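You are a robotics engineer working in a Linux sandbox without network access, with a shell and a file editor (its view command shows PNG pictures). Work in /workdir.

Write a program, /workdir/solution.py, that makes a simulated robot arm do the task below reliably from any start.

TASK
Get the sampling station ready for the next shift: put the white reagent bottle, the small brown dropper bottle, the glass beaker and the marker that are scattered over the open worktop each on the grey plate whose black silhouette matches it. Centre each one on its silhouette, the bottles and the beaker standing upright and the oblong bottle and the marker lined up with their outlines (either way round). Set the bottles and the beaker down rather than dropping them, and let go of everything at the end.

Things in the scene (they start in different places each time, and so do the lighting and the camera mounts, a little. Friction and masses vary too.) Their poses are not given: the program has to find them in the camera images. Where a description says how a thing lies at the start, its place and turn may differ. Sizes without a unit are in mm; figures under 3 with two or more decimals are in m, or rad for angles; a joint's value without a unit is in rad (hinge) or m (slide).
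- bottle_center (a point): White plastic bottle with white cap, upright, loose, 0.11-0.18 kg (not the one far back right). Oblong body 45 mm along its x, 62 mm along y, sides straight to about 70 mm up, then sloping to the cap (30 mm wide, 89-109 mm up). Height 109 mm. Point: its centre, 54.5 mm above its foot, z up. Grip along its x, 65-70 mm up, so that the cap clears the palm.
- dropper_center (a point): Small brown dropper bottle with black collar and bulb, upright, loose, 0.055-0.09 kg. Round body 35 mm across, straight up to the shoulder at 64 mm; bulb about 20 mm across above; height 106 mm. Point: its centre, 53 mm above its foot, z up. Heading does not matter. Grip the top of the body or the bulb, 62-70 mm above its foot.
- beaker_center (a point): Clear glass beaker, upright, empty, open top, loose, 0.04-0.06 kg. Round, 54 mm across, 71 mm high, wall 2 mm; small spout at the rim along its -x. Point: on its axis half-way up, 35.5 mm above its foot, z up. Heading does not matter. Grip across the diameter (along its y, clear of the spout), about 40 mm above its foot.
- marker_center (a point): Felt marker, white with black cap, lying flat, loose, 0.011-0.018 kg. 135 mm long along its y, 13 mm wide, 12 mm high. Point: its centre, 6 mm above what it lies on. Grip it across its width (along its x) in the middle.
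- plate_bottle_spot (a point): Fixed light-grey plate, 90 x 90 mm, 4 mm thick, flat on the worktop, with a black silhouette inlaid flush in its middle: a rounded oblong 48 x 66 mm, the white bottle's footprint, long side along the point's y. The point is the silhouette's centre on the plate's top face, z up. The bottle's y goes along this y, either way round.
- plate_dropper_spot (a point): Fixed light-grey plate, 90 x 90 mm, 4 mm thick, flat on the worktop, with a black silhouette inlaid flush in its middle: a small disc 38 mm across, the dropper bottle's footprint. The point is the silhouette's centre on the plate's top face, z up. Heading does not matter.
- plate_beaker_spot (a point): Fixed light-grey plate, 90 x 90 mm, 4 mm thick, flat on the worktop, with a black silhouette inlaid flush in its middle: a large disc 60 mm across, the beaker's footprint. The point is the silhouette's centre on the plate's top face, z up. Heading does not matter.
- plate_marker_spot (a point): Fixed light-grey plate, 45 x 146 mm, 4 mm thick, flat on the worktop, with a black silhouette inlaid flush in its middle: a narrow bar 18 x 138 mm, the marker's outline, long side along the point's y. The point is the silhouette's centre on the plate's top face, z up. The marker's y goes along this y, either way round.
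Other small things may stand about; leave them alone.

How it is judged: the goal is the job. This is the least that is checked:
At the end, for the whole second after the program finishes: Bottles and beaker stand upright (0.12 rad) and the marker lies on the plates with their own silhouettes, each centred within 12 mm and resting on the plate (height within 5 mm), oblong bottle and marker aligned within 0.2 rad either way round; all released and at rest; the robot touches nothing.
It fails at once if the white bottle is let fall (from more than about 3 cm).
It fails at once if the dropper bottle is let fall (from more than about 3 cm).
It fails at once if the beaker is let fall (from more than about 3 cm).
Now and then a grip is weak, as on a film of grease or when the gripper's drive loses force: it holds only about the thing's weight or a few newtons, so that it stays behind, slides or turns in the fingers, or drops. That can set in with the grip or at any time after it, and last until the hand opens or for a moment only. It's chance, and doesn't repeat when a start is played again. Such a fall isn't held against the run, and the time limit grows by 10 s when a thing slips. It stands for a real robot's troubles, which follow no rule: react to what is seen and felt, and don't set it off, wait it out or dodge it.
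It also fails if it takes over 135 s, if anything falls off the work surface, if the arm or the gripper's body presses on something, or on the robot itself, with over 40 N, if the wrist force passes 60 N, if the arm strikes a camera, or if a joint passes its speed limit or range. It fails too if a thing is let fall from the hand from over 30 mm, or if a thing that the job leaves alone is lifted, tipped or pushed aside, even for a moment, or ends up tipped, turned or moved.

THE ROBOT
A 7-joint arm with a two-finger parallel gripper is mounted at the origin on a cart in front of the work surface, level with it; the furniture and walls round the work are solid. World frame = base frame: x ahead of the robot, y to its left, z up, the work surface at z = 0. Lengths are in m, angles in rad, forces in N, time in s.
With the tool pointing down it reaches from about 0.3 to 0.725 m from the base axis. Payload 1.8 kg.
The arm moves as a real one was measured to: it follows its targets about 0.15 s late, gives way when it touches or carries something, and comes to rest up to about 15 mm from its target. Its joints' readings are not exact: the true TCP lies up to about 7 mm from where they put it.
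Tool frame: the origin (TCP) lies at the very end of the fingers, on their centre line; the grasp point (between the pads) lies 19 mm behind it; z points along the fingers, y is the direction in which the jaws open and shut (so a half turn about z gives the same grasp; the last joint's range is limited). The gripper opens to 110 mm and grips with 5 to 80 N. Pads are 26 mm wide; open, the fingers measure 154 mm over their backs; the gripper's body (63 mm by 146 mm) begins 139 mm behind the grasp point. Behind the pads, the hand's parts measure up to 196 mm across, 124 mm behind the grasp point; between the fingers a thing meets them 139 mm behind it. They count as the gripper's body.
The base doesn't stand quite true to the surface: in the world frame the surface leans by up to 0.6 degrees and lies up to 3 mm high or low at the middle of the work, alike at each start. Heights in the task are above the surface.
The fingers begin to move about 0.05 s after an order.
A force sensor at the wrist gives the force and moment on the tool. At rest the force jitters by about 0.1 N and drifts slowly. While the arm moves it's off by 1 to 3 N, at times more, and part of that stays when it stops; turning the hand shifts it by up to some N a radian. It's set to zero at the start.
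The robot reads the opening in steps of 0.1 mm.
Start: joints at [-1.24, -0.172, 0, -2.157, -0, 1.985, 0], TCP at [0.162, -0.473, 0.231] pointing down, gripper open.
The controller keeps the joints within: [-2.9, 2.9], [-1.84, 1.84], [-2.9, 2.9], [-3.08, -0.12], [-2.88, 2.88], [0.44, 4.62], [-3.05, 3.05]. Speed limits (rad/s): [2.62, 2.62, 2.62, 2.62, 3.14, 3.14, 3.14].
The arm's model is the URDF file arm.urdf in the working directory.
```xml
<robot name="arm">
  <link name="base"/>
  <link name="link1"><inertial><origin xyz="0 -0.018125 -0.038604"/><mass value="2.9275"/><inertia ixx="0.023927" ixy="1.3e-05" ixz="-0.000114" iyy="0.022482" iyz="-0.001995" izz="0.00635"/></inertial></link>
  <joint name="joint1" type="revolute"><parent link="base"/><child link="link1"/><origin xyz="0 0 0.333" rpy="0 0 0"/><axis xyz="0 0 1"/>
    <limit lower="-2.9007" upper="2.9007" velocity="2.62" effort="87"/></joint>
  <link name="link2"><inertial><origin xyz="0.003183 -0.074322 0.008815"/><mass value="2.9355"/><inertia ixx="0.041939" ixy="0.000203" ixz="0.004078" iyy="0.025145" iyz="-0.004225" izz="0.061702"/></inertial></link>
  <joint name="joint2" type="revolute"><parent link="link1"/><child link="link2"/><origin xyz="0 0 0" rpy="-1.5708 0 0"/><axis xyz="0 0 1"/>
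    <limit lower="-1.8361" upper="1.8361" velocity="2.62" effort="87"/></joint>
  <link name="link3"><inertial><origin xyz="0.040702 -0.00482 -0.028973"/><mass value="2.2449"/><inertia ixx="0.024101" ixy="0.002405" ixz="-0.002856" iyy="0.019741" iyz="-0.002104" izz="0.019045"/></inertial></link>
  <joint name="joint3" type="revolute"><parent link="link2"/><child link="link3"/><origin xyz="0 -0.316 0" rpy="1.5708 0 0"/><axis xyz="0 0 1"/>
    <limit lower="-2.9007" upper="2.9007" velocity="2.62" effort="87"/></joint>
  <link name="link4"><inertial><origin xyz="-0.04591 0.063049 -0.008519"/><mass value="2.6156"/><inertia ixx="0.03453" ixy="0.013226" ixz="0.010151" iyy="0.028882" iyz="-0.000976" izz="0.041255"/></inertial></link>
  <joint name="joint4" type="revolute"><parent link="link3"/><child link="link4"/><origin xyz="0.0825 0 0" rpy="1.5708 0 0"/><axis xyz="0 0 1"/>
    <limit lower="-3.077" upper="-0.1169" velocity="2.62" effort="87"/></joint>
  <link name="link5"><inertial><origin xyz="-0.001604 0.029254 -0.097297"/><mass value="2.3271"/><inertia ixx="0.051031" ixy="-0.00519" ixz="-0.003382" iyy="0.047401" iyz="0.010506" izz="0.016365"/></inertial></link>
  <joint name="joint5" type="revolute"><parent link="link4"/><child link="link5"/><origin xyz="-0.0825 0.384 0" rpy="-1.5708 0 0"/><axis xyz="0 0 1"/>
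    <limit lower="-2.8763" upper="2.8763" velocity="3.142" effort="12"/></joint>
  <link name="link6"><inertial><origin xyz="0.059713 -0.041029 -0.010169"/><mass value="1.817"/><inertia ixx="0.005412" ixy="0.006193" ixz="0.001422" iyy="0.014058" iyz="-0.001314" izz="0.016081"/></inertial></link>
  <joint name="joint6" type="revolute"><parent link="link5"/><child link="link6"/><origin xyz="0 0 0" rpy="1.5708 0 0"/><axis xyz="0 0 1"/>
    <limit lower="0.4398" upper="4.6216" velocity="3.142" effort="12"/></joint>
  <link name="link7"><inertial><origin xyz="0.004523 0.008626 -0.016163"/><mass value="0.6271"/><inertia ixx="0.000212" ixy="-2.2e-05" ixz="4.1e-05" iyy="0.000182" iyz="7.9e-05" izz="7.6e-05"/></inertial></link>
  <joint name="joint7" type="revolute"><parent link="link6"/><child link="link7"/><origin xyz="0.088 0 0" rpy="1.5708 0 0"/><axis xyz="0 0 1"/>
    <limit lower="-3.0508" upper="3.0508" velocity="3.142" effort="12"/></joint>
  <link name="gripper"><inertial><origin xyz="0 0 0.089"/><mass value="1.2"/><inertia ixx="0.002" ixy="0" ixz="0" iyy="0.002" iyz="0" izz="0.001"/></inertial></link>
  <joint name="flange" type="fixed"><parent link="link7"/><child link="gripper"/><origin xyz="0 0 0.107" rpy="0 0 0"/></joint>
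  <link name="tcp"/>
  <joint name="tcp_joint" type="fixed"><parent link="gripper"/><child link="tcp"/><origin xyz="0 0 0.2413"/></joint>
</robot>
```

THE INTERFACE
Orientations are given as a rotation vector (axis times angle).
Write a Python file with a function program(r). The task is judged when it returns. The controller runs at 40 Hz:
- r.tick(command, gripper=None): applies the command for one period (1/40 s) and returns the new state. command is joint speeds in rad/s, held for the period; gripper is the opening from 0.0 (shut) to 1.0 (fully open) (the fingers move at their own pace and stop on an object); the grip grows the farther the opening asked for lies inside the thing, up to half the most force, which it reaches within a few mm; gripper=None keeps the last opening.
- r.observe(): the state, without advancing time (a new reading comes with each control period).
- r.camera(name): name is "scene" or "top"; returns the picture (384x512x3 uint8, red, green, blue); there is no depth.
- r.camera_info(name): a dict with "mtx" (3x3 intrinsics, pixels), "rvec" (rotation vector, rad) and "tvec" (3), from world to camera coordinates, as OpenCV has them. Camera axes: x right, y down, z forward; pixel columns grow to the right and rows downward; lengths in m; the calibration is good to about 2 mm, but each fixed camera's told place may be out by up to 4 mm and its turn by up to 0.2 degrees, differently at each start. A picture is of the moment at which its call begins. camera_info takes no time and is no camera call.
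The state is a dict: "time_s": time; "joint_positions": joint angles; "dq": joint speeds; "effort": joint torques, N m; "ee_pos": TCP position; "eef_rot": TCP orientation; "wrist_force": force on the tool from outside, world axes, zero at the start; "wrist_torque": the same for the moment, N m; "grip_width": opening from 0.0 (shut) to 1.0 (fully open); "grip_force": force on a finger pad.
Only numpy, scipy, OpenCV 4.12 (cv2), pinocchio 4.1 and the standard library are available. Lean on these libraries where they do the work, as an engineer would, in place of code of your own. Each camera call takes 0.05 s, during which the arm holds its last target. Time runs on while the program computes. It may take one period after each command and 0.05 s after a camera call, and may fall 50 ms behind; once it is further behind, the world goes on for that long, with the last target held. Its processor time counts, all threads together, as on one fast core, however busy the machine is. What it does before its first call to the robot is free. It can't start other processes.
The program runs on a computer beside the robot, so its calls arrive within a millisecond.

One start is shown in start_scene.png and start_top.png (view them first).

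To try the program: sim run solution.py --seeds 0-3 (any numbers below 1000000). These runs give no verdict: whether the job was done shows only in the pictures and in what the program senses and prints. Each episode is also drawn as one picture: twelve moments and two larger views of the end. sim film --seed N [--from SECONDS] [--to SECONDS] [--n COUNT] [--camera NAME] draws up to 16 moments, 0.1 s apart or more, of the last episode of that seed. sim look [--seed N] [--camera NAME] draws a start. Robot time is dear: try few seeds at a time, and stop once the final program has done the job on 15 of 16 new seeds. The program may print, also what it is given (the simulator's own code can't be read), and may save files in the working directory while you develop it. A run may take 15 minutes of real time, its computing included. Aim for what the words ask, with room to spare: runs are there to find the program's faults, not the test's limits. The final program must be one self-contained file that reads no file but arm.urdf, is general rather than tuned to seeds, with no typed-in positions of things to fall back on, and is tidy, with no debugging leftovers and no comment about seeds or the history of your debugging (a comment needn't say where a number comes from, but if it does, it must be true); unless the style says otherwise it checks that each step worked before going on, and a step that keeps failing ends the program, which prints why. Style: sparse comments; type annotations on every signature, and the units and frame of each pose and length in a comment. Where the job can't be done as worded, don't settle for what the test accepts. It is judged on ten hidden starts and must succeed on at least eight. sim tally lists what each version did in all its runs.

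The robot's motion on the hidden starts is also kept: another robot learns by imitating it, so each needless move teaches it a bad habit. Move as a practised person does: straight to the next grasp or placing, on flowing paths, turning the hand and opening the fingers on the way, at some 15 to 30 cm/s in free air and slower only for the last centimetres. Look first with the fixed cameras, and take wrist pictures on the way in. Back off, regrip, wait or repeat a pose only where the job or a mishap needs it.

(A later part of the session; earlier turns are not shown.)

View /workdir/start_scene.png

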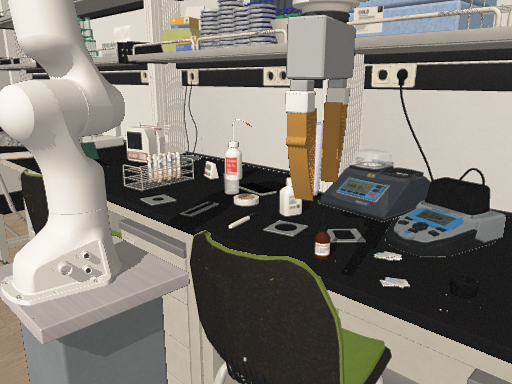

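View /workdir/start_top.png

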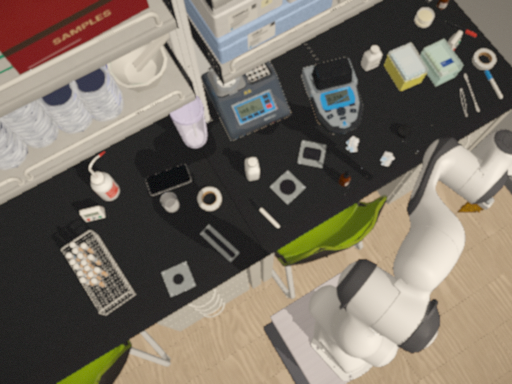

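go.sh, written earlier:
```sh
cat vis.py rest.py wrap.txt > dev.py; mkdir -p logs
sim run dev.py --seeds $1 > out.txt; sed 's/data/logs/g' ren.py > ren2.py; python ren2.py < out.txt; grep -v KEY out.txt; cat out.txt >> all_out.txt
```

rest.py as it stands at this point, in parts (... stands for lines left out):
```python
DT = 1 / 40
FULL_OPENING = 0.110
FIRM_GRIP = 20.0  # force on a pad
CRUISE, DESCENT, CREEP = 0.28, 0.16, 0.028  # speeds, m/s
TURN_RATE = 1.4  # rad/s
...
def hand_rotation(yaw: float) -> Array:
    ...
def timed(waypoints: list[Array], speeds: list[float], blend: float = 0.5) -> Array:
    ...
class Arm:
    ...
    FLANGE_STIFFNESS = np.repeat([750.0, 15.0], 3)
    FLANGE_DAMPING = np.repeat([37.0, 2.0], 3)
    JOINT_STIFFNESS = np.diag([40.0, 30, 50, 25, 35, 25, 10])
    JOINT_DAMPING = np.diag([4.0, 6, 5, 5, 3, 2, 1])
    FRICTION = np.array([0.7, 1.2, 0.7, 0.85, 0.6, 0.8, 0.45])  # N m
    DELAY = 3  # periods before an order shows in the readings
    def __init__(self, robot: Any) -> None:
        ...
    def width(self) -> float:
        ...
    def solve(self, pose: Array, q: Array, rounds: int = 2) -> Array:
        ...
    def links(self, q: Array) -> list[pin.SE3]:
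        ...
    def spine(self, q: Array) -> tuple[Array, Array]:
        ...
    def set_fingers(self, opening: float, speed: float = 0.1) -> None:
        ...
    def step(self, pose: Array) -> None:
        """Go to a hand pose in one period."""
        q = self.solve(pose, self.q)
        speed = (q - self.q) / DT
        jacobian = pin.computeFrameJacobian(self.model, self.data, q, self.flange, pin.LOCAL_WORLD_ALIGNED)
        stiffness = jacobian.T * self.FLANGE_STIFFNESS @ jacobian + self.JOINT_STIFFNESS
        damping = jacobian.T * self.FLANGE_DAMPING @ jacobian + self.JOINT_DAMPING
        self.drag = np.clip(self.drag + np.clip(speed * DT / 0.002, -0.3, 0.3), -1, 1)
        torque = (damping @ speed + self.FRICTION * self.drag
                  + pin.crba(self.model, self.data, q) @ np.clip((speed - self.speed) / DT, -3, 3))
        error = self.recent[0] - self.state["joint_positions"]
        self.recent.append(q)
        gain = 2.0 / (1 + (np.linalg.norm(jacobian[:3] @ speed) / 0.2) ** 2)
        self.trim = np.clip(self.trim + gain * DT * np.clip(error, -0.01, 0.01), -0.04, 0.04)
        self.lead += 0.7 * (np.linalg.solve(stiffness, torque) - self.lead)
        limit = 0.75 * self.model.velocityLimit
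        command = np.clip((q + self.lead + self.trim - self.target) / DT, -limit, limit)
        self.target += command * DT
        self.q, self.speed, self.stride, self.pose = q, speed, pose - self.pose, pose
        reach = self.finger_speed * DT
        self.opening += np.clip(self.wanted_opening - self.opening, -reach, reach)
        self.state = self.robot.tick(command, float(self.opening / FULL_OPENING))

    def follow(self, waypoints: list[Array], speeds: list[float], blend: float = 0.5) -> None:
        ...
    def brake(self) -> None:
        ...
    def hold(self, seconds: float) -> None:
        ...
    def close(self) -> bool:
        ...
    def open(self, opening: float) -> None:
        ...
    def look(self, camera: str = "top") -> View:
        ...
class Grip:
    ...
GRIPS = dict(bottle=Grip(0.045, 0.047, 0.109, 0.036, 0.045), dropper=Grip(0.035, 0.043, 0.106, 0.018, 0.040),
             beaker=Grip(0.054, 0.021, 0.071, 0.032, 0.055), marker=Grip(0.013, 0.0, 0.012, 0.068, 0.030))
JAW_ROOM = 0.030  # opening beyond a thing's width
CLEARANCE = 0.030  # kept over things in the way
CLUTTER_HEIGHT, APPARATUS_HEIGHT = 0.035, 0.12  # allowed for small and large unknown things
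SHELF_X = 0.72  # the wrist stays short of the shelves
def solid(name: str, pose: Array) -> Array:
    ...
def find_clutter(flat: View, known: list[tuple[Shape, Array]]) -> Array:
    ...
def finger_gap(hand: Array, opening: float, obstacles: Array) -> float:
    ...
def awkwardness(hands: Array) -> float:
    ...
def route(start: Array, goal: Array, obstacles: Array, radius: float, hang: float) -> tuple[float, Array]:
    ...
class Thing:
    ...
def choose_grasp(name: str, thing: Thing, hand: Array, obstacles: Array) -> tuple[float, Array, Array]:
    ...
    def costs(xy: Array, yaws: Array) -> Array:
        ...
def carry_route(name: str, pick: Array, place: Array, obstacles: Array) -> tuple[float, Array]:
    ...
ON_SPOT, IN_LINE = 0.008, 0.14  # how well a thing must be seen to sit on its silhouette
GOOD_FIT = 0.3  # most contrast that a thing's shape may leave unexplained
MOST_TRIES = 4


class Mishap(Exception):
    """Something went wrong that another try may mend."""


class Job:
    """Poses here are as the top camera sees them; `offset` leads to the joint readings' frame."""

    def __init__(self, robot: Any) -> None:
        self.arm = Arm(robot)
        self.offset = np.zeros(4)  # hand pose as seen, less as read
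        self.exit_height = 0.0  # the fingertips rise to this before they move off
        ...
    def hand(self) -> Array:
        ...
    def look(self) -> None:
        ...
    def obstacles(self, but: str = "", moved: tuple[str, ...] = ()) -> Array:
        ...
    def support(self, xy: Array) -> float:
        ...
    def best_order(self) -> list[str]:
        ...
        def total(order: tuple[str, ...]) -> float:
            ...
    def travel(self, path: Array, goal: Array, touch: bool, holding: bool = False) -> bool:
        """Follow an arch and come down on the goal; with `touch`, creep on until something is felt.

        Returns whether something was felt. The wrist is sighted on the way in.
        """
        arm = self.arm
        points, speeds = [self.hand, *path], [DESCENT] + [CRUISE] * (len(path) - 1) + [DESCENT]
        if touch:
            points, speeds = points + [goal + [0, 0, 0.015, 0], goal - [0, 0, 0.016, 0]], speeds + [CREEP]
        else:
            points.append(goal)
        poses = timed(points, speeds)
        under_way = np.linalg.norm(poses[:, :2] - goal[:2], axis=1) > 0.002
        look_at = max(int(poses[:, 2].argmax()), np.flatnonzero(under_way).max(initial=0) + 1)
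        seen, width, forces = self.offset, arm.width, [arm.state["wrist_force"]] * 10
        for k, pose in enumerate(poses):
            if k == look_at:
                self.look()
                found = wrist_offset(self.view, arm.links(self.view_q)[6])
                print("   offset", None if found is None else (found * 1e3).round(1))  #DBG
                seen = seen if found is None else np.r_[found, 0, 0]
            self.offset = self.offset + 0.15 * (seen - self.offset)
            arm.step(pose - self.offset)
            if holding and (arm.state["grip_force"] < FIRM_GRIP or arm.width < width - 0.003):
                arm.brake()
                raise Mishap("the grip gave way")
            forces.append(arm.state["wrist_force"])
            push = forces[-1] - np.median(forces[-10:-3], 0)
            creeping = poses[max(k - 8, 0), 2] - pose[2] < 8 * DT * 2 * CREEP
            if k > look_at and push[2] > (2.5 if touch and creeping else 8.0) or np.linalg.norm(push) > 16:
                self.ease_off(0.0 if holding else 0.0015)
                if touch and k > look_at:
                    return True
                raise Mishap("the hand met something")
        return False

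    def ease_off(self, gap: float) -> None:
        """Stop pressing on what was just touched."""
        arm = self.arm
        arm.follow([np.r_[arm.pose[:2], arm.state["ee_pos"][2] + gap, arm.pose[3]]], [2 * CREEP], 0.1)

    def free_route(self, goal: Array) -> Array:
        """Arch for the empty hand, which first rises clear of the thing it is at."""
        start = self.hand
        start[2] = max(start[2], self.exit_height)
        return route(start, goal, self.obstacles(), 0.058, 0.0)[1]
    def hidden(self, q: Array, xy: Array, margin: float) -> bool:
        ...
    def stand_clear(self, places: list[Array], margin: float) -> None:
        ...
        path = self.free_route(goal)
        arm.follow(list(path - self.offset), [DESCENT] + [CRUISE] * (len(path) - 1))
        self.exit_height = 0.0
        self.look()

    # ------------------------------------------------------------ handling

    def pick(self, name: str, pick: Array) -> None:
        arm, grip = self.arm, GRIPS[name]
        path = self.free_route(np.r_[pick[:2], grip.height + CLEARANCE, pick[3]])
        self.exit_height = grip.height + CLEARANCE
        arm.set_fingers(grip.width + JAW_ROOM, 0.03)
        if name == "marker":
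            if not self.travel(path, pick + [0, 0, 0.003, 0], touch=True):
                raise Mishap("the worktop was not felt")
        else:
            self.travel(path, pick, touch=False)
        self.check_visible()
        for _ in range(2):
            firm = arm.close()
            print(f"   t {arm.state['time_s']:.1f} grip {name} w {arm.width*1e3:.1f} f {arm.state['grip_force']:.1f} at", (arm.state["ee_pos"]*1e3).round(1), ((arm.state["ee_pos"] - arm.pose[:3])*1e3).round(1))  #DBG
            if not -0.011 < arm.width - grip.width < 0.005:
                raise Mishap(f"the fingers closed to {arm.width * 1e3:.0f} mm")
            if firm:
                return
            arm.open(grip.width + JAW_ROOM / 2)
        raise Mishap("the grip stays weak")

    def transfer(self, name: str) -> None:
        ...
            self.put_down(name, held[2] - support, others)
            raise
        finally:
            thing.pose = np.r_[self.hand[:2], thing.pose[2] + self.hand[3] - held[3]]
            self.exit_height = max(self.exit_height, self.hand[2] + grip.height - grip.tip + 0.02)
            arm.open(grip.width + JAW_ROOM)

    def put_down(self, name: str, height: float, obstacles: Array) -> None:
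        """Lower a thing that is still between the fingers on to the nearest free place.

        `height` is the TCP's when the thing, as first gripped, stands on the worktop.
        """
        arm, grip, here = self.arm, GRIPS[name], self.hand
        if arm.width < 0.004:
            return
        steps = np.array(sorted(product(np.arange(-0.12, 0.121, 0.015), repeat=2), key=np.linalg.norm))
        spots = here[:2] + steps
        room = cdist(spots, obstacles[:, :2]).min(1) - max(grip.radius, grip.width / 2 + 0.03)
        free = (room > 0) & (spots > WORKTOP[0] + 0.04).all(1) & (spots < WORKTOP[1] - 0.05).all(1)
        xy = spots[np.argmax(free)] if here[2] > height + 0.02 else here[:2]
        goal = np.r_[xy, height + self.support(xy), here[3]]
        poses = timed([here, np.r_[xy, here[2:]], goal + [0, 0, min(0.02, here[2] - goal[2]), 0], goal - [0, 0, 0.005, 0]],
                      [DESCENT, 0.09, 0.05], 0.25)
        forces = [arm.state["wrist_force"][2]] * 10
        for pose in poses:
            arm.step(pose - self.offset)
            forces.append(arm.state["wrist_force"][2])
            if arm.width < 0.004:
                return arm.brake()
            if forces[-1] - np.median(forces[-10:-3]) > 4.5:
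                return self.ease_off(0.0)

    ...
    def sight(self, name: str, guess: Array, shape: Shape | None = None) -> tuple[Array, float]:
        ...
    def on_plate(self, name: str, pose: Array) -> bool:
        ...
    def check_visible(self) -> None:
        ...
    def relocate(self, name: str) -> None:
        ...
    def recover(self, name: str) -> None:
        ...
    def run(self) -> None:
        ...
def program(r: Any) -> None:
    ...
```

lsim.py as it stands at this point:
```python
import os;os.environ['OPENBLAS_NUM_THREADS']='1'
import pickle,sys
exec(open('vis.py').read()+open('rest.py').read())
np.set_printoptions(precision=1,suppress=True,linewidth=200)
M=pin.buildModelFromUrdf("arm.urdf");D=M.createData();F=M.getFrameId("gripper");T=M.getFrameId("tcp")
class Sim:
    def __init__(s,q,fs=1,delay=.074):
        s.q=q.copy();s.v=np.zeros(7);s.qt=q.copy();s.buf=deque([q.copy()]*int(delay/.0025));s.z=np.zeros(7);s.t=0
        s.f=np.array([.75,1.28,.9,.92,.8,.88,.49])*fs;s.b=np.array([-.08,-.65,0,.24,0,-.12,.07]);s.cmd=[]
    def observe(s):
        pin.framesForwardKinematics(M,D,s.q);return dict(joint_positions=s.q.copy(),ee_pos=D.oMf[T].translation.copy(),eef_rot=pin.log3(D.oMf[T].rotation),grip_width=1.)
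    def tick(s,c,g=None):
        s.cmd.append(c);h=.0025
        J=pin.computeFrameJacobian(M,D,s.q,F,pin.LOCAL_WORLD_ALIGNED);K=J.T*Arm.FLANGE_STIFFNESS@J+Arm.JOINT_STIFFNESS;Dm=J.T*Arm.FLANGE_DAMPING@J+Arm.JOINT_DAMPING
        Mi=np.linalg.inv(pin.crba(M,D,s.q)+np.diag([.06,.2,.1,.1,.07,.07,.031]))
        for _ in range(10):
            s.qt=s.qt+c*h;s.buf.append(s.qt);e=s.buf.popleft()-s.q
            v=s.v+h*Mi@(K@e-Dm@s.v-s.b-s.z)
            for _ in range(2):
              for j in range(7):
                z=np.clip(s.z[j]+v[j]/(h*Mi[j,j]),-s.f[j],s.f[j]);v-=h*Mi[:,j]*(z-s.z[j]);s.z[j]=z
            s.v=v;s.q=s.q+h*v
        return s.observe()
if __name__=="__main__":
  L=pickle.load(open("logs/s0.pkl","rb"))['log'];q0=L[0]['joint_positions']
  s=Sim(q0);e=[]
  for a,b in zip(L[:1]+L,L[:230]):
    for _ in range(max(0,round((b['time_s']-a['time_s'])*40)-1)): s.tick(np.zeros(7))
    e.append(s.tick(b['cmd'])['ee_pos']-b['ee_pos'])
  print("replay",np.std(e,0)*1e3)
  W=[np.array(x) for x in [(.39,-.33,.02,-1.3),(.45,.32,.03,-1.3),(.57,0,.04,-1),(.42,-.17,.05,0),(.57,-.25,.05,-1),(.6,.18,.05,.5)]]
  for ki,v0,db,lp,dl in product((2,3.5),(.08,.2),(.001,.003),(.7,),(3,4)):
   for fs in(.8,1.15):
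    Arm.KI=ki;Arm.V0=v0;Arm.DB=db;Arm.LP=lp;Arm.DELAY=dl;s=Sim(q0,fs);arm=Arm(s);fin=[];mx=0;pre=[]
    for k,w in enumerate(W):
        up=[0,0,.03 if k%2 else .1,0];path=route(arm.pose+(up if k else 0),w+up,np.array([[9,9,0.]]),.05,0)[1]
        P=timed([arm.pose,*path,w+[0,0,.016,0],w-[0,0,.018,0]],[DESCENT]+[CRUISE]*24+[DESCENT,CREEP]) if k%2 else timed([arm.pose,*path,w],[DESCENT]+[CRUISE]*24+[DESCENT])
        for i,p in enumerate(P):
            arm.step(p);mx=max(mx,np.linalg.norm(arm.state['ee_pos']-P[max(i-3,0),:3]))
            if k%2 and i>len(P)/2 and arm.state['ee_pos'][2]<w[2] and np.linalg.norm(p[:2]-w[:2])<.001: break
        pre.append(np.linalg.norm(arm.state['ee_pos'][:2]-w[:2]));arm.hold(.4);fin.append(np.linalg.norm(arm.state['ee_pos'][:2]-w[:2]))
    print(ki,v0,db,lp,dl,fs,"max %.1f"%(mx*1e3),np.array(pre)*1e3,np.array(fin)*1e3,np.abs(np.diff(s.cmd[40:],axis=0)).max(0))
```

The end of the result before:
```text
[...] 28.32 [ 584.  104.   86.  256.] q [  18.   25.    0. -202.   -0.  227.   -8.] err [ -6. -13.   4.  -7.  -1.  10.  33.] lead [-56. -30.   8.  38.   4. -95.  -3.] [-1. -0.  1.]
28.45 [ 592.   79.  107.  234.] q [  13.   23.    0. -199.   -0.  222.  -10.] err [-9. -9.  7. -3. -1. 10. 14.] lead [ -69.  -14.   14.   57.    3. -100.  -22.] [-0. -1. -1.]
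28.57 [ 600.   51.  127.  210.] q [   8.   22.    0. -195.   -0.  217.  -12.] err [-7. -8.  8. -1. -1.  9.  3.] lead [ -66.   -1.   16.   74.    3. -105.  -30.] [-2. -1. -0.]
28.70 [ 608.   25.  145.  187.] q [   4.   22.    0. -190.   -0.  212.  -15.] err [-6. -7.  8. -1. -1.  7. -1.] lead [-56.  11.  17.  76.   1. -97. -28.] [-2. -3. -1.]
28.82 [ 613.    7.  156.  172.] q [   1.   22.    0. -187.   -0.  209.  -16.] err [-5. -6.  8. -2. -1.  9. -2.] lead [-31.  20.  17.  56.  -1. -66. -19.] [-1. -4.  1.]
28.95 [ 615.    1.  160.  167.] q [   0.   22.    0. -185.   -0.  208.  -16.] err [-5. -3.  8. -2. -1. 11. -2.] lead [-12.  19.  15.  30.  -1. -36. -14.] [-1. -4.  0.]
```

```bash
cd /workdir; python - <<'E'
s=open('rest.py').read()
a=s.index("        self.drag = np.clip(");b=s.index("        self.lead +=")
s=s[:a]+'''        error = self.recent[0] - self.state["joint_positions"]
        self.recent.append(q)
        # A joint that sticks off its target first takes up its friction; only then is it trimmed.
        nudge = DT * np.clip(error, -0.015, 0.015) / (1 + (np.linalg.norm(jacobian[:3] @ speed) / self.V0) ** 2)
        self.drag = np.clip(self.drag + np.clip(speed * DT / 0.002, -0.3, 0.3) + self.KD * nudge, -1, 1)
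        sliding = (self.drag * error > 0.9 * abs(error)) | (abs(speed) > 0.01)
        self.trim = np.clip(self.trim + self.KI * nudge * sliding, -0.03, 0.03)
        torque = (damping @ speed + self.FRICTION * self.drag
                  + pin.crba(self.model, self.data, q) @ np.clip((speed - self.speed) / DT, -3, 3))
'''+s[b:]
s=s.replace("    DELAY = 3","    V0,KD,KI=.2,250,2\n    DELAY = 3")
open('rest.py','w').write(s)
s=open('lsim.py').read()
s=s[:s.index('if __name__')]+'''
from multiprocessing import Pool
q0=pickle.load(open("logs/s0.pkl","rb"))['log'][0]['joint_positions']
def trial(cfg):
    Arm.V0,Arm.KD,Arm.KI,fk,look=cfg;Arm.FRICTION=fk*np.array([0.7, 1.2, 0.7, 0.85, 0.6, 0.8, 0.45]);pre=[];fin=[];yw=[];rng=np.random.default_rng(0)
    for fs in(.85,1,1.15):
      s=Sim(q0,fs);arm=Arm(s)
      for k in range(16):
        w=np.r_[rng.uniform(.39,.63),rng.uniform(-.35,.38),rng.uniform(0,.05),rng.uniform(-1.3,1.3)]
        up=[0,0,.035 if k%2 else rng.choice([.04,.095]),0];path=route(arm.pose+[0,0,(.045 if k%2 else .095)*(k>0),0],w+up,np.array([[9,9,0.]]),.05,0)[1]
        P=timed([arm.pose,*path,w+[0,0,.015,0],w-[0,0,.018,0]],[DESCENT]+[CRUISE]*24+[DESCENT,CREEP]) if k%2 else timed([arm.pose,*path,w],[DESCENT]+[CRUISE]*24+[DESCENT])
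        la=np.flatnonzero(np.linalg.norm(P[:,:2]-w[:2],axis=1)>look).max()+1
        for i,p in enumerate(P):
            if i==la: s.tick(np.zeros(7));s.tick(np.zeros(7))
            arm.step(p)
            if k%2 and i>la and arm.state['ee_pos'][2]<w[2]: break
        if not k%2: arm.hold(.35)
        R=pin.exp3(arm.state['eef_rot']);yw.append(abs(wrap(np.arctan2(R[1,0],R[0,0])-w[3])))
        (pre if k%2 else fin).append(np.linalg.norm(arm.state['ee_pos'][:2]-w[:2]));arm.hold(.3)
    f=lambda x:np.array([np.mean(x),np.max(x)])*1e3
    return f"{cfg} place {f(pre)} pick {f(fin)} yaw {f(yw)}"
if __name__=="__main__":
    for l in Pool(4).map(trial,list(product(*eval(sys.argv[1])))): print(l)
'''
open('lsim.py','w').write(s)
E
python lsim.py "(.1,.2),(120,250,450),(1,2),(.85,1),(.002,)"
```

```text
(0.1, 120, 1, 0.85, 0.002) place [2.  4.1] pick [1.1 2. ] yaw [10.3 20. ]
(0.1, 120, 1, 1, 0.002) place [2.  4.7] pick [1.1 2.4] yaw [11.8 23.6]
(0.1, 120, 2, 0.85, 0.002) place [2.3 5.4] pick [1.2 2.7] yaw [10.5 22.1]
(0.1, 120, 2, 1, 0.002) place [2.4 5.3] pick [1.4 3.6] yaw [11.7 23.9]
(0.1, 250, 1, 0.85, 0.002) place [1.7 4.2] pick [0.9 1.9] yaw [ 8.3 19.7]
(0.1, 250, 1, 1, 0.002) place [2.  4.8] pick [1.  2.2] yaw [ 8.  19.1]
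(0.1, 250, 2, 0.85, 0.002) place [2.1 5.3] pick [1.2 2.7] yaw [ 8.1 22. ]
(0.1, 250, 2, 1, 0.002) place [2.4 5.5] pick [1.4 2.7] yaw [ 7.5 21.5]
(0.1, 450, 1, 0.85, 0.002) place [1.8 4.2] pick [0.8 1.6] yaw [ 4.8 13.5]
(0.1, 450, 1, 1, 0.002) place [1.9 4.8] pick [0.8 2.3] yaw [ 3.7 11.4]
(0.1, 450, 2, 0.85, 0.002) place [2.1 5.6] pick [1.1 2.2] yaw [ 4.3 14. ]
(0.1, 450, 2, 1, 0.002) place [2.3 5.4] pick [1.2 3.5] yaw [ 4.1 14.1]
(0.2, 120, 1, 0.85, 0.002) place [1.8 3.9] pick [1.1 2.4] yaw [10.2 21.6]
(0.2, 120, 1, 1, 0.002) place [1.8 4.1] pick [1.2 3. ] yaw [11.2 22.2]
(0.2, 120, 2, 0.85, 0.002) place [2.3 5.3] pick [1.4 3.3] yaw [10.3 23.3]
(0.2, 120, 2, 1, 0.002) place [2.5 5.8] pick [1.8 3.9] yaw [10.5 25.2]
(0.2, 250, 1, 0.85, 0.002) place [1.7 4.1] pick [1.1 2. ] yaw [ 7.1 18.3]
(0.2, 250, 1, 1, 0.002) place [1.9 4.2] pick [1.  2.2] yaw [ 6.5 19.8]
(0.2, 250, 2, 0.85, 0.002) place [2.3 5.5] pick [1.3 2.6] yaw [ 6.5 20. ]
(0.2, 250, 2, 1, 0.002) place [2.3 5.5] pick [1.3 2.8] yaw [ 5.9 22.1]
(0.2, 450, 1, 0.85, 0.002) place [1.7 3.9] pick [1.  1.6] yaw [ 4.  14.1]
(0.2, 450, 1, 1, 0.002) place [1.7 4.1] pick [0.9 2. ] yaw [ 3.4 11.1]
(0.2, 450, 2, 0.85, 0.002) place [2.  5.2] pick [1.2 2.1] yaw [ 3.6 14.6]
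(0.2, 450, 2, 1, 0.002) place [2.2 5.5] pick [1.3 2.5] yaw [ 4.6 12.9]
```

```bash
cd /workdir; python lsim.py "(.2,),(450,800),(.5,1),(.9,),(.0003,.002,.03,.08)"
```

```text
multiprocessing.pool.RemoteTraceback: 
"""
Traceback (most recent call last):
  File "/workdir/lsim.py", line 35, in trial
    la=np.flatnonzero(np.linalg.norm(P[:,:2]-w[:2],axis=1)>look).max()+1
       ~~~~~~~~~~~~~~~~~~~~~~~~~~~~~~~~~~~~~~~~~~~~~~~~~~~~~~~~~~~~~^^
ValueError: zero-size array to reduction operation maximum which has no identity
"""

The above exception was the direct cause of the following exception:

Traceback (most recent call last):
  File "/workdir/lsim.py", line 46, in <module>
    for l in Pool(4).map(trial,list(product(*eval(sys.argv[1])))): print(l)
             ~~~~~~~~~~~^^^^^^^^^^^^^^^^^^^^^^^^^^^^^^^^^^^^^^^^^
ValueError: zero-size array to reduction operation maximum which has no identity
```

```bash
cd /workdir; sed -i 's/>look).max()+1/>look).max(initial=0)+1/' lsim.py; python lsim.py "(.2,),(450,800),(.5,1),(.9,),(.0003,.002,.03,.08)"
```

```text
(0.2, 450, 0.5, 0.9, 0.0003) place [1.5 2.9] pick [0.7 1.5] yaw [3.7 9.9]
(0.2, 450, 0.5, 0.9, 0.002) place [1.5 3.3] pick [0.7 1.5] yaw [ 4.  10.9]
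(0.2, 450, 0.5, 0.9, 0.03) place [1.4 3.3] pick [0.6 1.4] yaw [ 4.1 10. ]
(0.2, 450, 0.5, 0.9, 0.08) place [ 4.7 77.7] pick [0.9 2. ] yaw [ 19.3 739.9]
(0.2, 450, 1, 0.9, 0.0003) place [1.7 3.8] pick [0.9 1.9] yaw [ 3.6 11.4]
(0.2, 450, 1, 0.9, 0.002) place [1.7 4. ] pick [0.9 1.6] yaw [ 3.6 13.3]
(0.2, 450, 1, 0.9, 0.03) place [1.4 4.2] pick [0.6 1.6] yaw [ 3.6 11.1]
(0.2, 450, 1, 0.9, 0.08) place [ 4.7 78.1] pick [0.9 1.8] yaw [ 19.1 741.5]
(0.2, 800, 0.5, 0.9, 0.0003) place [1.4 2.6] pick [0.6 1.5] yaw [3.  8.5]
(0.2, 800, 0.5, 0.9, 0.002) place [1.3 2.8] pick [0.6 1.1] yaw [3.  8.7]
(0.2, 800, 0.5, 0.9, 0.03) place [1.3 2.2] pick [0.6 1.3] yaw [3.  8.8]
(0.2, 800, 0.5, 0.9, 0.08) place [ 4.5 77.3] pick [0.8 1.5] yaw [ 18.3 739.3]
(0.2, 800, 1, 0.9, 0.0003) place [1.6 3.7] pick [0.7 1.6] yaw [2.8 8.8]
(0.2, 800, 1, 0.9, 0.002) place [1.5 3.8] pick [0.8 1.4] yaw [2.8 9.2]
(0.2, 800, 1, 0.9, 0.03) place [1.3 2.8] pick [0.7 1.6] yaw [2.8 8.5]
(0.2, 800, 1, 0.9, 0.08) place [ 4.6 77.7] pick [0.8 1.3] yaw [ 18.2 740.7]
```

```bash
cd /workdir; python - <<'E'
s=open('rest.py').read()
s=s.replace("    V0,KD,KI=.2,250,2\n","").replace("self.V0","0.2").replace("self.KD","700").replace("self.KI","0.6")
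s=s.replace("[0.7, 1.2, 0.7, 0.85, 0.6, 0.8, 0.45]","[0.65, 1.1, 0.65, 0.75, 0.55, 0.7, 0.4]")
s=s.replace('''class Job:''','''class WeakGrip(Mishap):
    """The thing in the hand is no longer held firmly."""


class Job:''')
s=s.replace('''            if holding and (arm.state["grip_force"] < FIRM_GRIP or arm.width < width - 0.003):
                arm.brake()
                raise Mishap("the grip gave way")
''','''            if holding and (arm.width < width - 0.004 or k < look_at and arm.state["grip_force"] < FIRM_GRIP):
                arm.brake()
                raise WeakGrip("the grip gave way")
''')
s=s.replace("self.ease_off(0.0 if holding else 0.0015)","self.ease_off()").replace("return self.ease_off(0.0)","return self.ease_off()")
s=s.replace('''    def ease_off(self, gap: float) -> None:
        """Stop pressing on what was just touched."""
        arm = self.arm
        arm.follow([np.r_[arm.pose[:2], arm.state["ee_pos"][2] + gap, arm.pose[3]]], [2 * CREEP], 0.1)
''','''    def ease_off(self) -> None:
        """Stop pressing on what was just touched; fingertips that are down on the surface lift off it."""
        arm, z = self.arm, self.arm.state["ee_pos"][2]
        arm.follow([np.r_[arm.pose[:2], z + (0.0015 if z < 0.015 else 0), arm.pose[3]]], [2 * CREEP], 0.1)
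''')
a=s.index("    def pick(self");b=s.index("    def put_down")
s=s[:a]+'''    def approach(self, name: str, pick: Array) -> None:
        arm, grip = self.arm, GRIPS[name]
        path = self.free_route(np.r_[pick[:2], grip.height + CLEARANCE, pick[3]])
        self.exit_height = grip.height + CLEARANCE
        arm.set_fingers(grip.width + JAW_ROOM, 0.03)
        if name != "marker":
            self.travel(path, pick, touch=False)
        elif not self.travel(path, pick + [0, 0, 0.003, 0], touch=True):
            raise Mishap("the worktop was not felt")
        self.check_visible()

    def between_pads(self, name: str) -> bool:
        return -0.011 < self.arm.width - GRIPS[name].width < 0.005

    def carry(self, name: str, place: Array) -> None:
        """Grip the thing between the fingers and set it down on its plate.

        If the grip gives way, the thing is put down where it can be, still between the fingers.
        """
        arm, thing = self.arm, self.things[name]
        firm = arm.close()
        print(f"   t {arm.state['time_s']:.1f} grip {name} w {arm.width*1e3:.1f} f {arm.state['grip_force']:.1f} at", (arm.state["ee_pos"]*1e3).round(1), ((arm.state["ee_pos"] - arm.pose[:3])*1e3).round(1))  #DBG
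        if not self.between_pads(name):
            raise Mishap(f"the fingers closed to {arm.width * 1e3:.0f} mm")
        if not firm:
            raise WeakGrip("the grip is weak")
        others = self.obstacles(name)
        held = np.r_[arm.state["ee_pos"], arm.pose[3]] + self.offset
        along_pads = (thing.pose[:2] - held[:2]) @ rot_z(held[3])[:2, 0]
        height = held[2] - self.support(held[:2])
        goal = np.r_[place[:2] - along_pads * rot_z(place[3])[:2, 0], height + PLATE_TOP, place[3]]
        try:
            self.travel(carry_route(name, held, goal, others)[1], goal, touch=True, holding=True)
            thing.placed = True
            print(f"   t {arm.state['time_s']:.1f} down {name} w {arm.width*1e3:.1f} f {arm.state['grip_force']:.1f} err", ((arm.state["ee_pos"] + self.offset[:3] - goal[:3])*1e3).round(1))  #DBG
        except Mishap:
            print(f"   t {arm.state['time_s']:.1f} SLIP w {arm.width*1e3:.1f} f {arm.state['grip_force']:.1f} at", (arm.state["ee_pos"]*1e3).round(1))  #DBG
            self.put_down(name, height, others)
            raise
        finally:
            hand = self.hand
            thing.pose = np.r_[hand[:2] + along_pads * rot_z(hand[3])[:2, 0], thing.pose[2] + hand[3] - held[3]]

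    def transfer(self, name: str) -> None:
        """Take a thing to its plate, gripping it anew if the grip gives way; the hand ends open."""
        arm, thing, grip = self.arm, self.things[name], GRIPS[name]
        _, pick, place = choose_grasp(name, thing, self.hand, self.obstacles(name))
        try:
            self.approach(name, pick + [0, 0, self.support(pick[:2]), 0])
            for regrips_left in (2, 1, 0):
                try:
                    return self.carry(name, place)
                except WeakGrip as weak:
                    if not regrips_left or not self.between_pads(name):
                        raise
                    print(f"{name}: {weak}; gripping it anew")
                    arm.open(grip.width + JAW_ROOM / 2)
                    if name != "marker":
                        z = grip.tip + self.support(thing.pose[:2])
                        arm.follow([np.r_[arm.pose[:2], z, arm.pose[3]]], [DESCENT], 0.2)
        finally:
            arm.open(grip.width + JAW_ROOM)

'''+s[b:]
open('rest.py','w').write(s)
E
time bash go.sh 9-16 | grep -v offset
```

```text
seed 9: ran (28.02 s, 0.25 s of it while the program computed)
  peaks (forces smoothed over 0.04 s; joint_speed as a share of its limit): {'wrist_N': 8.52, 'joint_speed': 0.54}
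  printed:
       t 3.6 grip beaker w 53.6 f 40.0 at [ 558.5 -252.    19.1] [ 0.1 -0.7 -1.9]
       t 5.5 down beaker w 53.6 f 40.0 err [-0.8  0.7 -1.2]
       t 9.6 grip marker w 9.9 f 40.0 at [620.3 105.8   5.9] [ 0.5  0.3 -0.1]
       t 11.9 down marker w 9.9 f 40.0 err [0.3 1.5 0.9]
       check beaker [-0.1  0.3] 0.03 -0.217 True
       t 15.2 grip bottle w 42.0 f 39.5 at [445.8 372.1  45.4] [-0.5  0.4 -1.6]
       t 18.3 down bottle w 41.8 f 39.7 err [-0.2  0.5  2.2]
       check marker [-1.2  0.6] 0.029 -0.015 True
       t 21.5 grip dropper w 29.6 f 40.0 at [472.1 -14.8  42.1] [ 0.1 -0.3 -0.9]
       t 24.5 down dropper w 29.6 f 40.0 err [-0.4  0.3  0.6]
       check bottle [-2.4 -0.9] 0.047 -0.025 True
       check dropper [-1.4  1.6] 0.07 -0.333 True
    All four things are on their plates.
seed 10: ran (28.92 s, 0.32 s of it while the program computed)
  peaks (forces smoothed over 0.04 s; joint_speed as a share of its limit): {'wrist_N': 11.37, 'joint_speed': 0.41}
  printed:
       t 4.1 grip dropper w 29.6 f 40.0 at [428.6  10.8  41.9] [ 0.7  0.  -1.1]
       t 6.0 down dropper w 29.6 f 40.0 err [ 0.4  0.  -0.2]
       t 9.6 grip bottle w 41.6 f 39.9 at [633.6   5.2  47.5] [ 0.9 -0.5  0.5]
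       t 12.7 down bottle w 41.6 f 39.9 err [-0.9  0.2 -0.4]
       check bottle [-2.   2.2] 0.027 -0.058 True
       t 15.9 grip beaker w 50.9 f 39.9 at [594.8 157.   20.5] [-0.  -0.5 -0.5]
       t 18.3 down beaker w 50.9 f 40.0 err [ 0.1  0.7 -1.3]
       check dropper [-1.5  1. ] 0.058 -0.272 True
       check beaker [-2.9 -0.1] 0.021 -0.279 True
       t 22.0 grip marker w 9.9 f 40.0 at [404.6 154.8   4. ] [0.1 0.  0. ]
       t 25.5 down marker w 9.9 f 40.0 err [ 0.3 -0.5  3.1]
       check marker [0.2 1.2] 0.067 -0.022 True
    All four things are on their plates.
seed 11: ran (30.27 s, 0.3 s of it while the program computed)
  peaks (forces smoothed over 0.04 s; joint_speed as a share of its limit): {'wrist_N': 8.55, 'joint_speed': 0.43}
  printed:
       t 3.5 grip marker w 9.9 f 40.0 at [ 440.6 -318.5    6.3] [ 1.6 -1.4  0.2]
       t 7.5 down marker w 9.9 f 40.0 err [1.8 1.4 1.5]
       check marker [0.7 1.4] 0.012 -0.011 True
       t 11.3 grip bottle w 42.0 f 39.6 at [602.9 -68.2  46.2] [-1.4  0.1 -0.8]
       t 14.2 down bottle w 42.0 f 39.7 err [ 0.   0.5 -1.2]
       check bottle [-3.3 -0.1] 0.013 -0.092 True
       t 18.1 grip dropper w 29.7 f 40.0 at [482.3  -3.7  41.9] [-0.2  0.1 -1.1]
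       t 20.0 down dropper w 29.7 f 40.0 err [-0.1  0.4  0.5]
       t 23.3 grip beaker w 50.4 f 39.9 at [ 619.6 -242.    21.7] [ 0.3 -1.2  0.7]
       t 26.4 down beaker w 50.4 f 39.9 err [ 0.8  0.2 -2.2]
       check dropper [-1.8  2.6] 0.074 -1.273 True
       check beaker [-0.1 -0.9] 0.02 0.848 True
    All four things are on their plates.
seed 12: ran (32.12 s, 0.38 s of it while the program computed)
  peaks (forces smoothed over 0.04 s; joint_speed as a share of its limit): {'wrist_N': 8.42, 'joint_speed': 0.54}
  printed:
       t 5.4 grip beaker w 50.9 f 39.9 at [373.2 403.5  19.2] [-0.1  0.1 -1.8]
       t 7.8 down beaker w 50.9 f 40.0 err [1.  0.7 2.3]
       check beaker [-0.9  1.7] 0.05 -1.473 True
       t 11.7 grip bottle w 41.7 f 39.7 at [621.2 164.3  46.8] [ 0.4  0.1 -0.2]
       t 13.6 down bottle w 41.7 f 39.8 err [-1.9 -0.6 -1.4]
       check bottle [-4.4  1.4] 0.04 -0.041 True
       t 17.3 grip marker w 9.9 f 40.0 at [639.3 -23.8   6.7] [ 1.1 -0.6 -0.1]
       t 17.4 SLIP w 11.7 f 3.6 at [639.3 -23.8   6.7]
    marker: the grip gave way; gripping it anew
       t 18.4 grip marker w 8.6 f 40.0 at [638.6 -23.7   5. ] [ 0.4 -0.5  3.2]
       t 20.7 down marker w 8.5 f 40.2 err [0.1 0.7 0.8]
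       t 24.2 grip dropper w 26.8 f 40.0 at [485.3   7.4  41.3] [-0.   0.1 -1.7]
       t 24.3 SLIP w 29.7 f 12.8 at [485.2   7.4  41.6]
    dropper: the grip gave way; gripping it anew
       t 25.6 grip dropper w 26.5 f 40.0 at [486.1   7.3  42.3] [ 0.8  0.1 -0.7]
       t 28.6 down dropper w 26.5 f 40.0 err [-0.1  0.4  1.2]
       check dropper [-1.4  2.3] 0.091 -1.262 True
       check marker [0.2 1. ] 0.021 -0.024 True
    All four things are on their plates.
seed 13: ran (29.97 s, 0.34 s of it while the program computed)
  peaks (forces smoothed over 0.04 s; joint_speed as a share of its limit): {'wrist_N': 6.71, 'joint_speed': 0.62}
  printed:
       t 3.9 grip bottle w 42.3 f 39.3 at [ 594.8 -250.1   45.4] [ 0.5 -0.7 -1.6]
       t 7.1 down bottle w 41.5 f 35.3 err [-1.6 -0.2 -1.9]
       t 10.2 grip beaker w 52.7 f 39.7 at [563.2 327.7  20.6] [ 0.3  1.  -0.4]
       t 12.6 down beaker w 50.9 f 40.0 err [-0.1 -0.  -3.3]
       check bottle [-5.   2.7] 0.014 -0.024 True
       check beaker [-2.4  0.6] 0.03 -1.491 True
       t 16.3 grip dropper w 26.8 f 40.0 at [577.8 -58.9  42.6] [ 0.4 -0.3 -0.4]
       t 18.1 down dropper w 26.8 f 40.0 err [-1.4 -1.2 -0.8]
       check dropper [-3.9 -1.9] 0.07 -1.166 True
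       t 22.3 grip marker w 8.3 f 40.0 at [ 493.2 -329.6    6.3] [ 0.5 -0.4  0. ]
       t 26.6 down marker w 8.3 f 40.0 err [ 0.2  0.  -1.3]
       check marker [-3.2 -1.1] 0.019 -0.009 True
    All four things are on their plates.
seed 14: ran (42.31 s, 0.58 s of it while the program computed)
  peaks (forces smoothed over 0.04 s; joint_speed as a share of its limit): {'wrist_N': 18.29, 'joint_speed': 0.4}
  printed:
       t 3.8 grip marker w 9.9 f 40.0 at [ 415.6 -137.1    4.9] [ 1.5 -0.9  0.3]
       t 6.2 down marker w 9.9 f 40.0 err [2.4 0.2 2.5]
       t 9.1 grip beaker w 50.9 f 40.0 at [443.8  -4.3  20.4] [ 0.2 -0.1 -0.6]
       t 11.8 down beaker w 50.9 f 40.0 err [ 0.9  0.4 -0.2]
       check beaker [ 0.8 -1.1] 0.026 0.478 True
       check marker [3.2 0.3] 0.031 -0.004 True
       t 16.3 grip dropper w 29.7 f 40.0 at [ 581.6 -206.8   42.9] [-0.3  0.3 -0.1]
       t 19.6 down dropper w 29.7 f 40.0 err [ 0.3  0.  -0.3]
       check dropper [-2.1 -1.1] 0.058 -0.176 True
       t 22.8 grip bottle w 41.7 f 39.7 at [631.3 157.6  47. ] [ 0.5 -0.5  0. ]
       t 24.9 down bottle w 41.6 f 40.0 err [ 2.5  0.4 67.1]
       check bottle [ 8.2 -3.7] 0.139 0.205 False
       relocate bottle [(array([0.58282188, 0.14811027, 1.7486015 ]), 0.902007271730215), (array([0.44002908, 0.29914665, 4.62911045]), 0.07494753774436706)]
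       t 30.9 grip bottle w 0.5 f 3.5 at [445.9 296.8  57.5] [2.7 2.6 6.5]
    bottle: the fingers closed to 0 mm
       t 31.775
       relocate bottle [(array([ 0.36922557,  0.31502652, -0.07821145]), 0.16511575309820836), (array([0.43548282, 0.30885826, 5.17240673]), 0.4429028462213603)]
    bottle: the hand met something
       t 36.8333
       relocate bottle [(array([ 0.37026012,  0.31338529, -0.10308451]), 0.16075760045142085), (array([ 0.37350373,  0.31238086, -0.22607997]), 0.246100575489204)]
    bottle: the hand met something
       t 40.8583
    Stopped: the bottle is not on its plate after 4 tries
seed 15: ran (30.64 s, 0.34 s of it while the program computed)
  peaks (forces smoothed over 0.04 s; joint_speed as a share of its limit): {'wrist_N': 8.64, 'joint_speed': 0.6}
  printed:
       t 3.9 grip beaker w 51.0 f 40.0 at [481.1 -47.1  19.4] [ 0.2 -0.1 -1.6]
       t 5.9 down beaker w 51.0 f 39.9 err [ 0.7 -0.3 -0.4]
       t 9.3 grip dropper w 29.4 f 40.0 at [617.3  14.   43. ] [0.3 0.3 0. ]
       t 12.2 down dropper w 29.4 f 40.0 err [-0.3 -0.6 -1.3]
       check dropper [3.4 0.6] 0.246 -1.45 True
       t 16.5 grip marker w 9.9 f 40.0 at [594.  108.    5.9] [1.2 0.  0.3]
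       t 17.5 SLIP w 9.9 f 19.4 at [602.4 211.3  62.3]
    marker: the grip gave way; gripping it anew
       t 19.3 grip marker w 8.5 f 40.1 at [603.6 209.2   4.8] [ 1.3  0.4 -0.4]
       t 21.1 down marker w 8.5 f 40.0 err [0.7 1.6 1.3]
       check marker [0.3 2.2] 0.027 -0.015 True
       t 24.3 grip bottle w 41.2 f 39.8 at [470.3 157.8  44.8] [-0.7 -0.2 -2.2]
       t 27.2 down bottle w 41.1 f 40.0 err [-0.9  0.3  3.5]
       check bottle [1.4 3.3] 0.029 -0.071 True
       check beaker [-2.9 -0.5] 0.05 0.482 True
    All four things are on their plates.
seed 16: ran (28.77 s, 0.33 s of it while the program computed)
  peaks (forces smoothed over 0.04 s; joint_speed as a share of its limit): {'wrist_N': 9.92, 'joint_speed': 0.56}
  printed:
       t 3.2 grip bottle w 42.2 f 39.4 at [ 407.2 -327.8   45. ] [ 0.2 -0.5 -2. ]
       t 7.2 down bottle w 42.2 f 39.5 err [-1.1 -0.  -0.5]
       check bottle [-4.  -0.5] 0.018 0.012 True
       t 11.4 grip marker w 9.9 f 40.0 at [444.8 169.9   4.7] [1.6 0.1 0.2]
       t 13.4 down marker w 9.9 f 40.0 err [0.7 0.  2.7]
       t 16.5 grip dropper w 29.5 f 40.0 at [554.1 278.7  43. ] [-0.4  0.6  0. ]
       t 19.6 down dropper w 29.4 f 40.0 err [-0.4  0.8 -0.6]
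       check marker [ 0.9 -0.1] 0.022 -0.017 True
       t 23.1 grip beaker w 51.0 f 40.0 at [585.  -99.3  21. ] [0.3 0.4 0. ]
       t 25.0 down beaker w 51.0 f 40.0 err [0.6 0.4 1.1]
       check dropper [-0.4  3. ] 0.073 -0.279 True
       check beaker [-1.   3.3] 0.024 -1.536 True
    All four things are on their plates.
seed 9 drawn, picture: /workdir/pics/film_37_9.png
seed 10 drawn, picture: /workdir/pics/film_37_10.png
seed 11 drawn, picture: /workdir/pics/film_37_11.png
seed 12 drawn, picture: /workdir/pics/film_37_12.png
seed 13 drawn, picture: /workdir/pics/film_37_13.png
seed 14 drawn, picture: /workdir/pics/film_37_14.png
seed 15 drawn, picture: /workdir/pics/film_37_15.png
seed 16 drawn, picture: /workdir/pics/film_37_16.png
8 run

real	3m42.564s
user	0m0.102s
sys	0m0.056s
```

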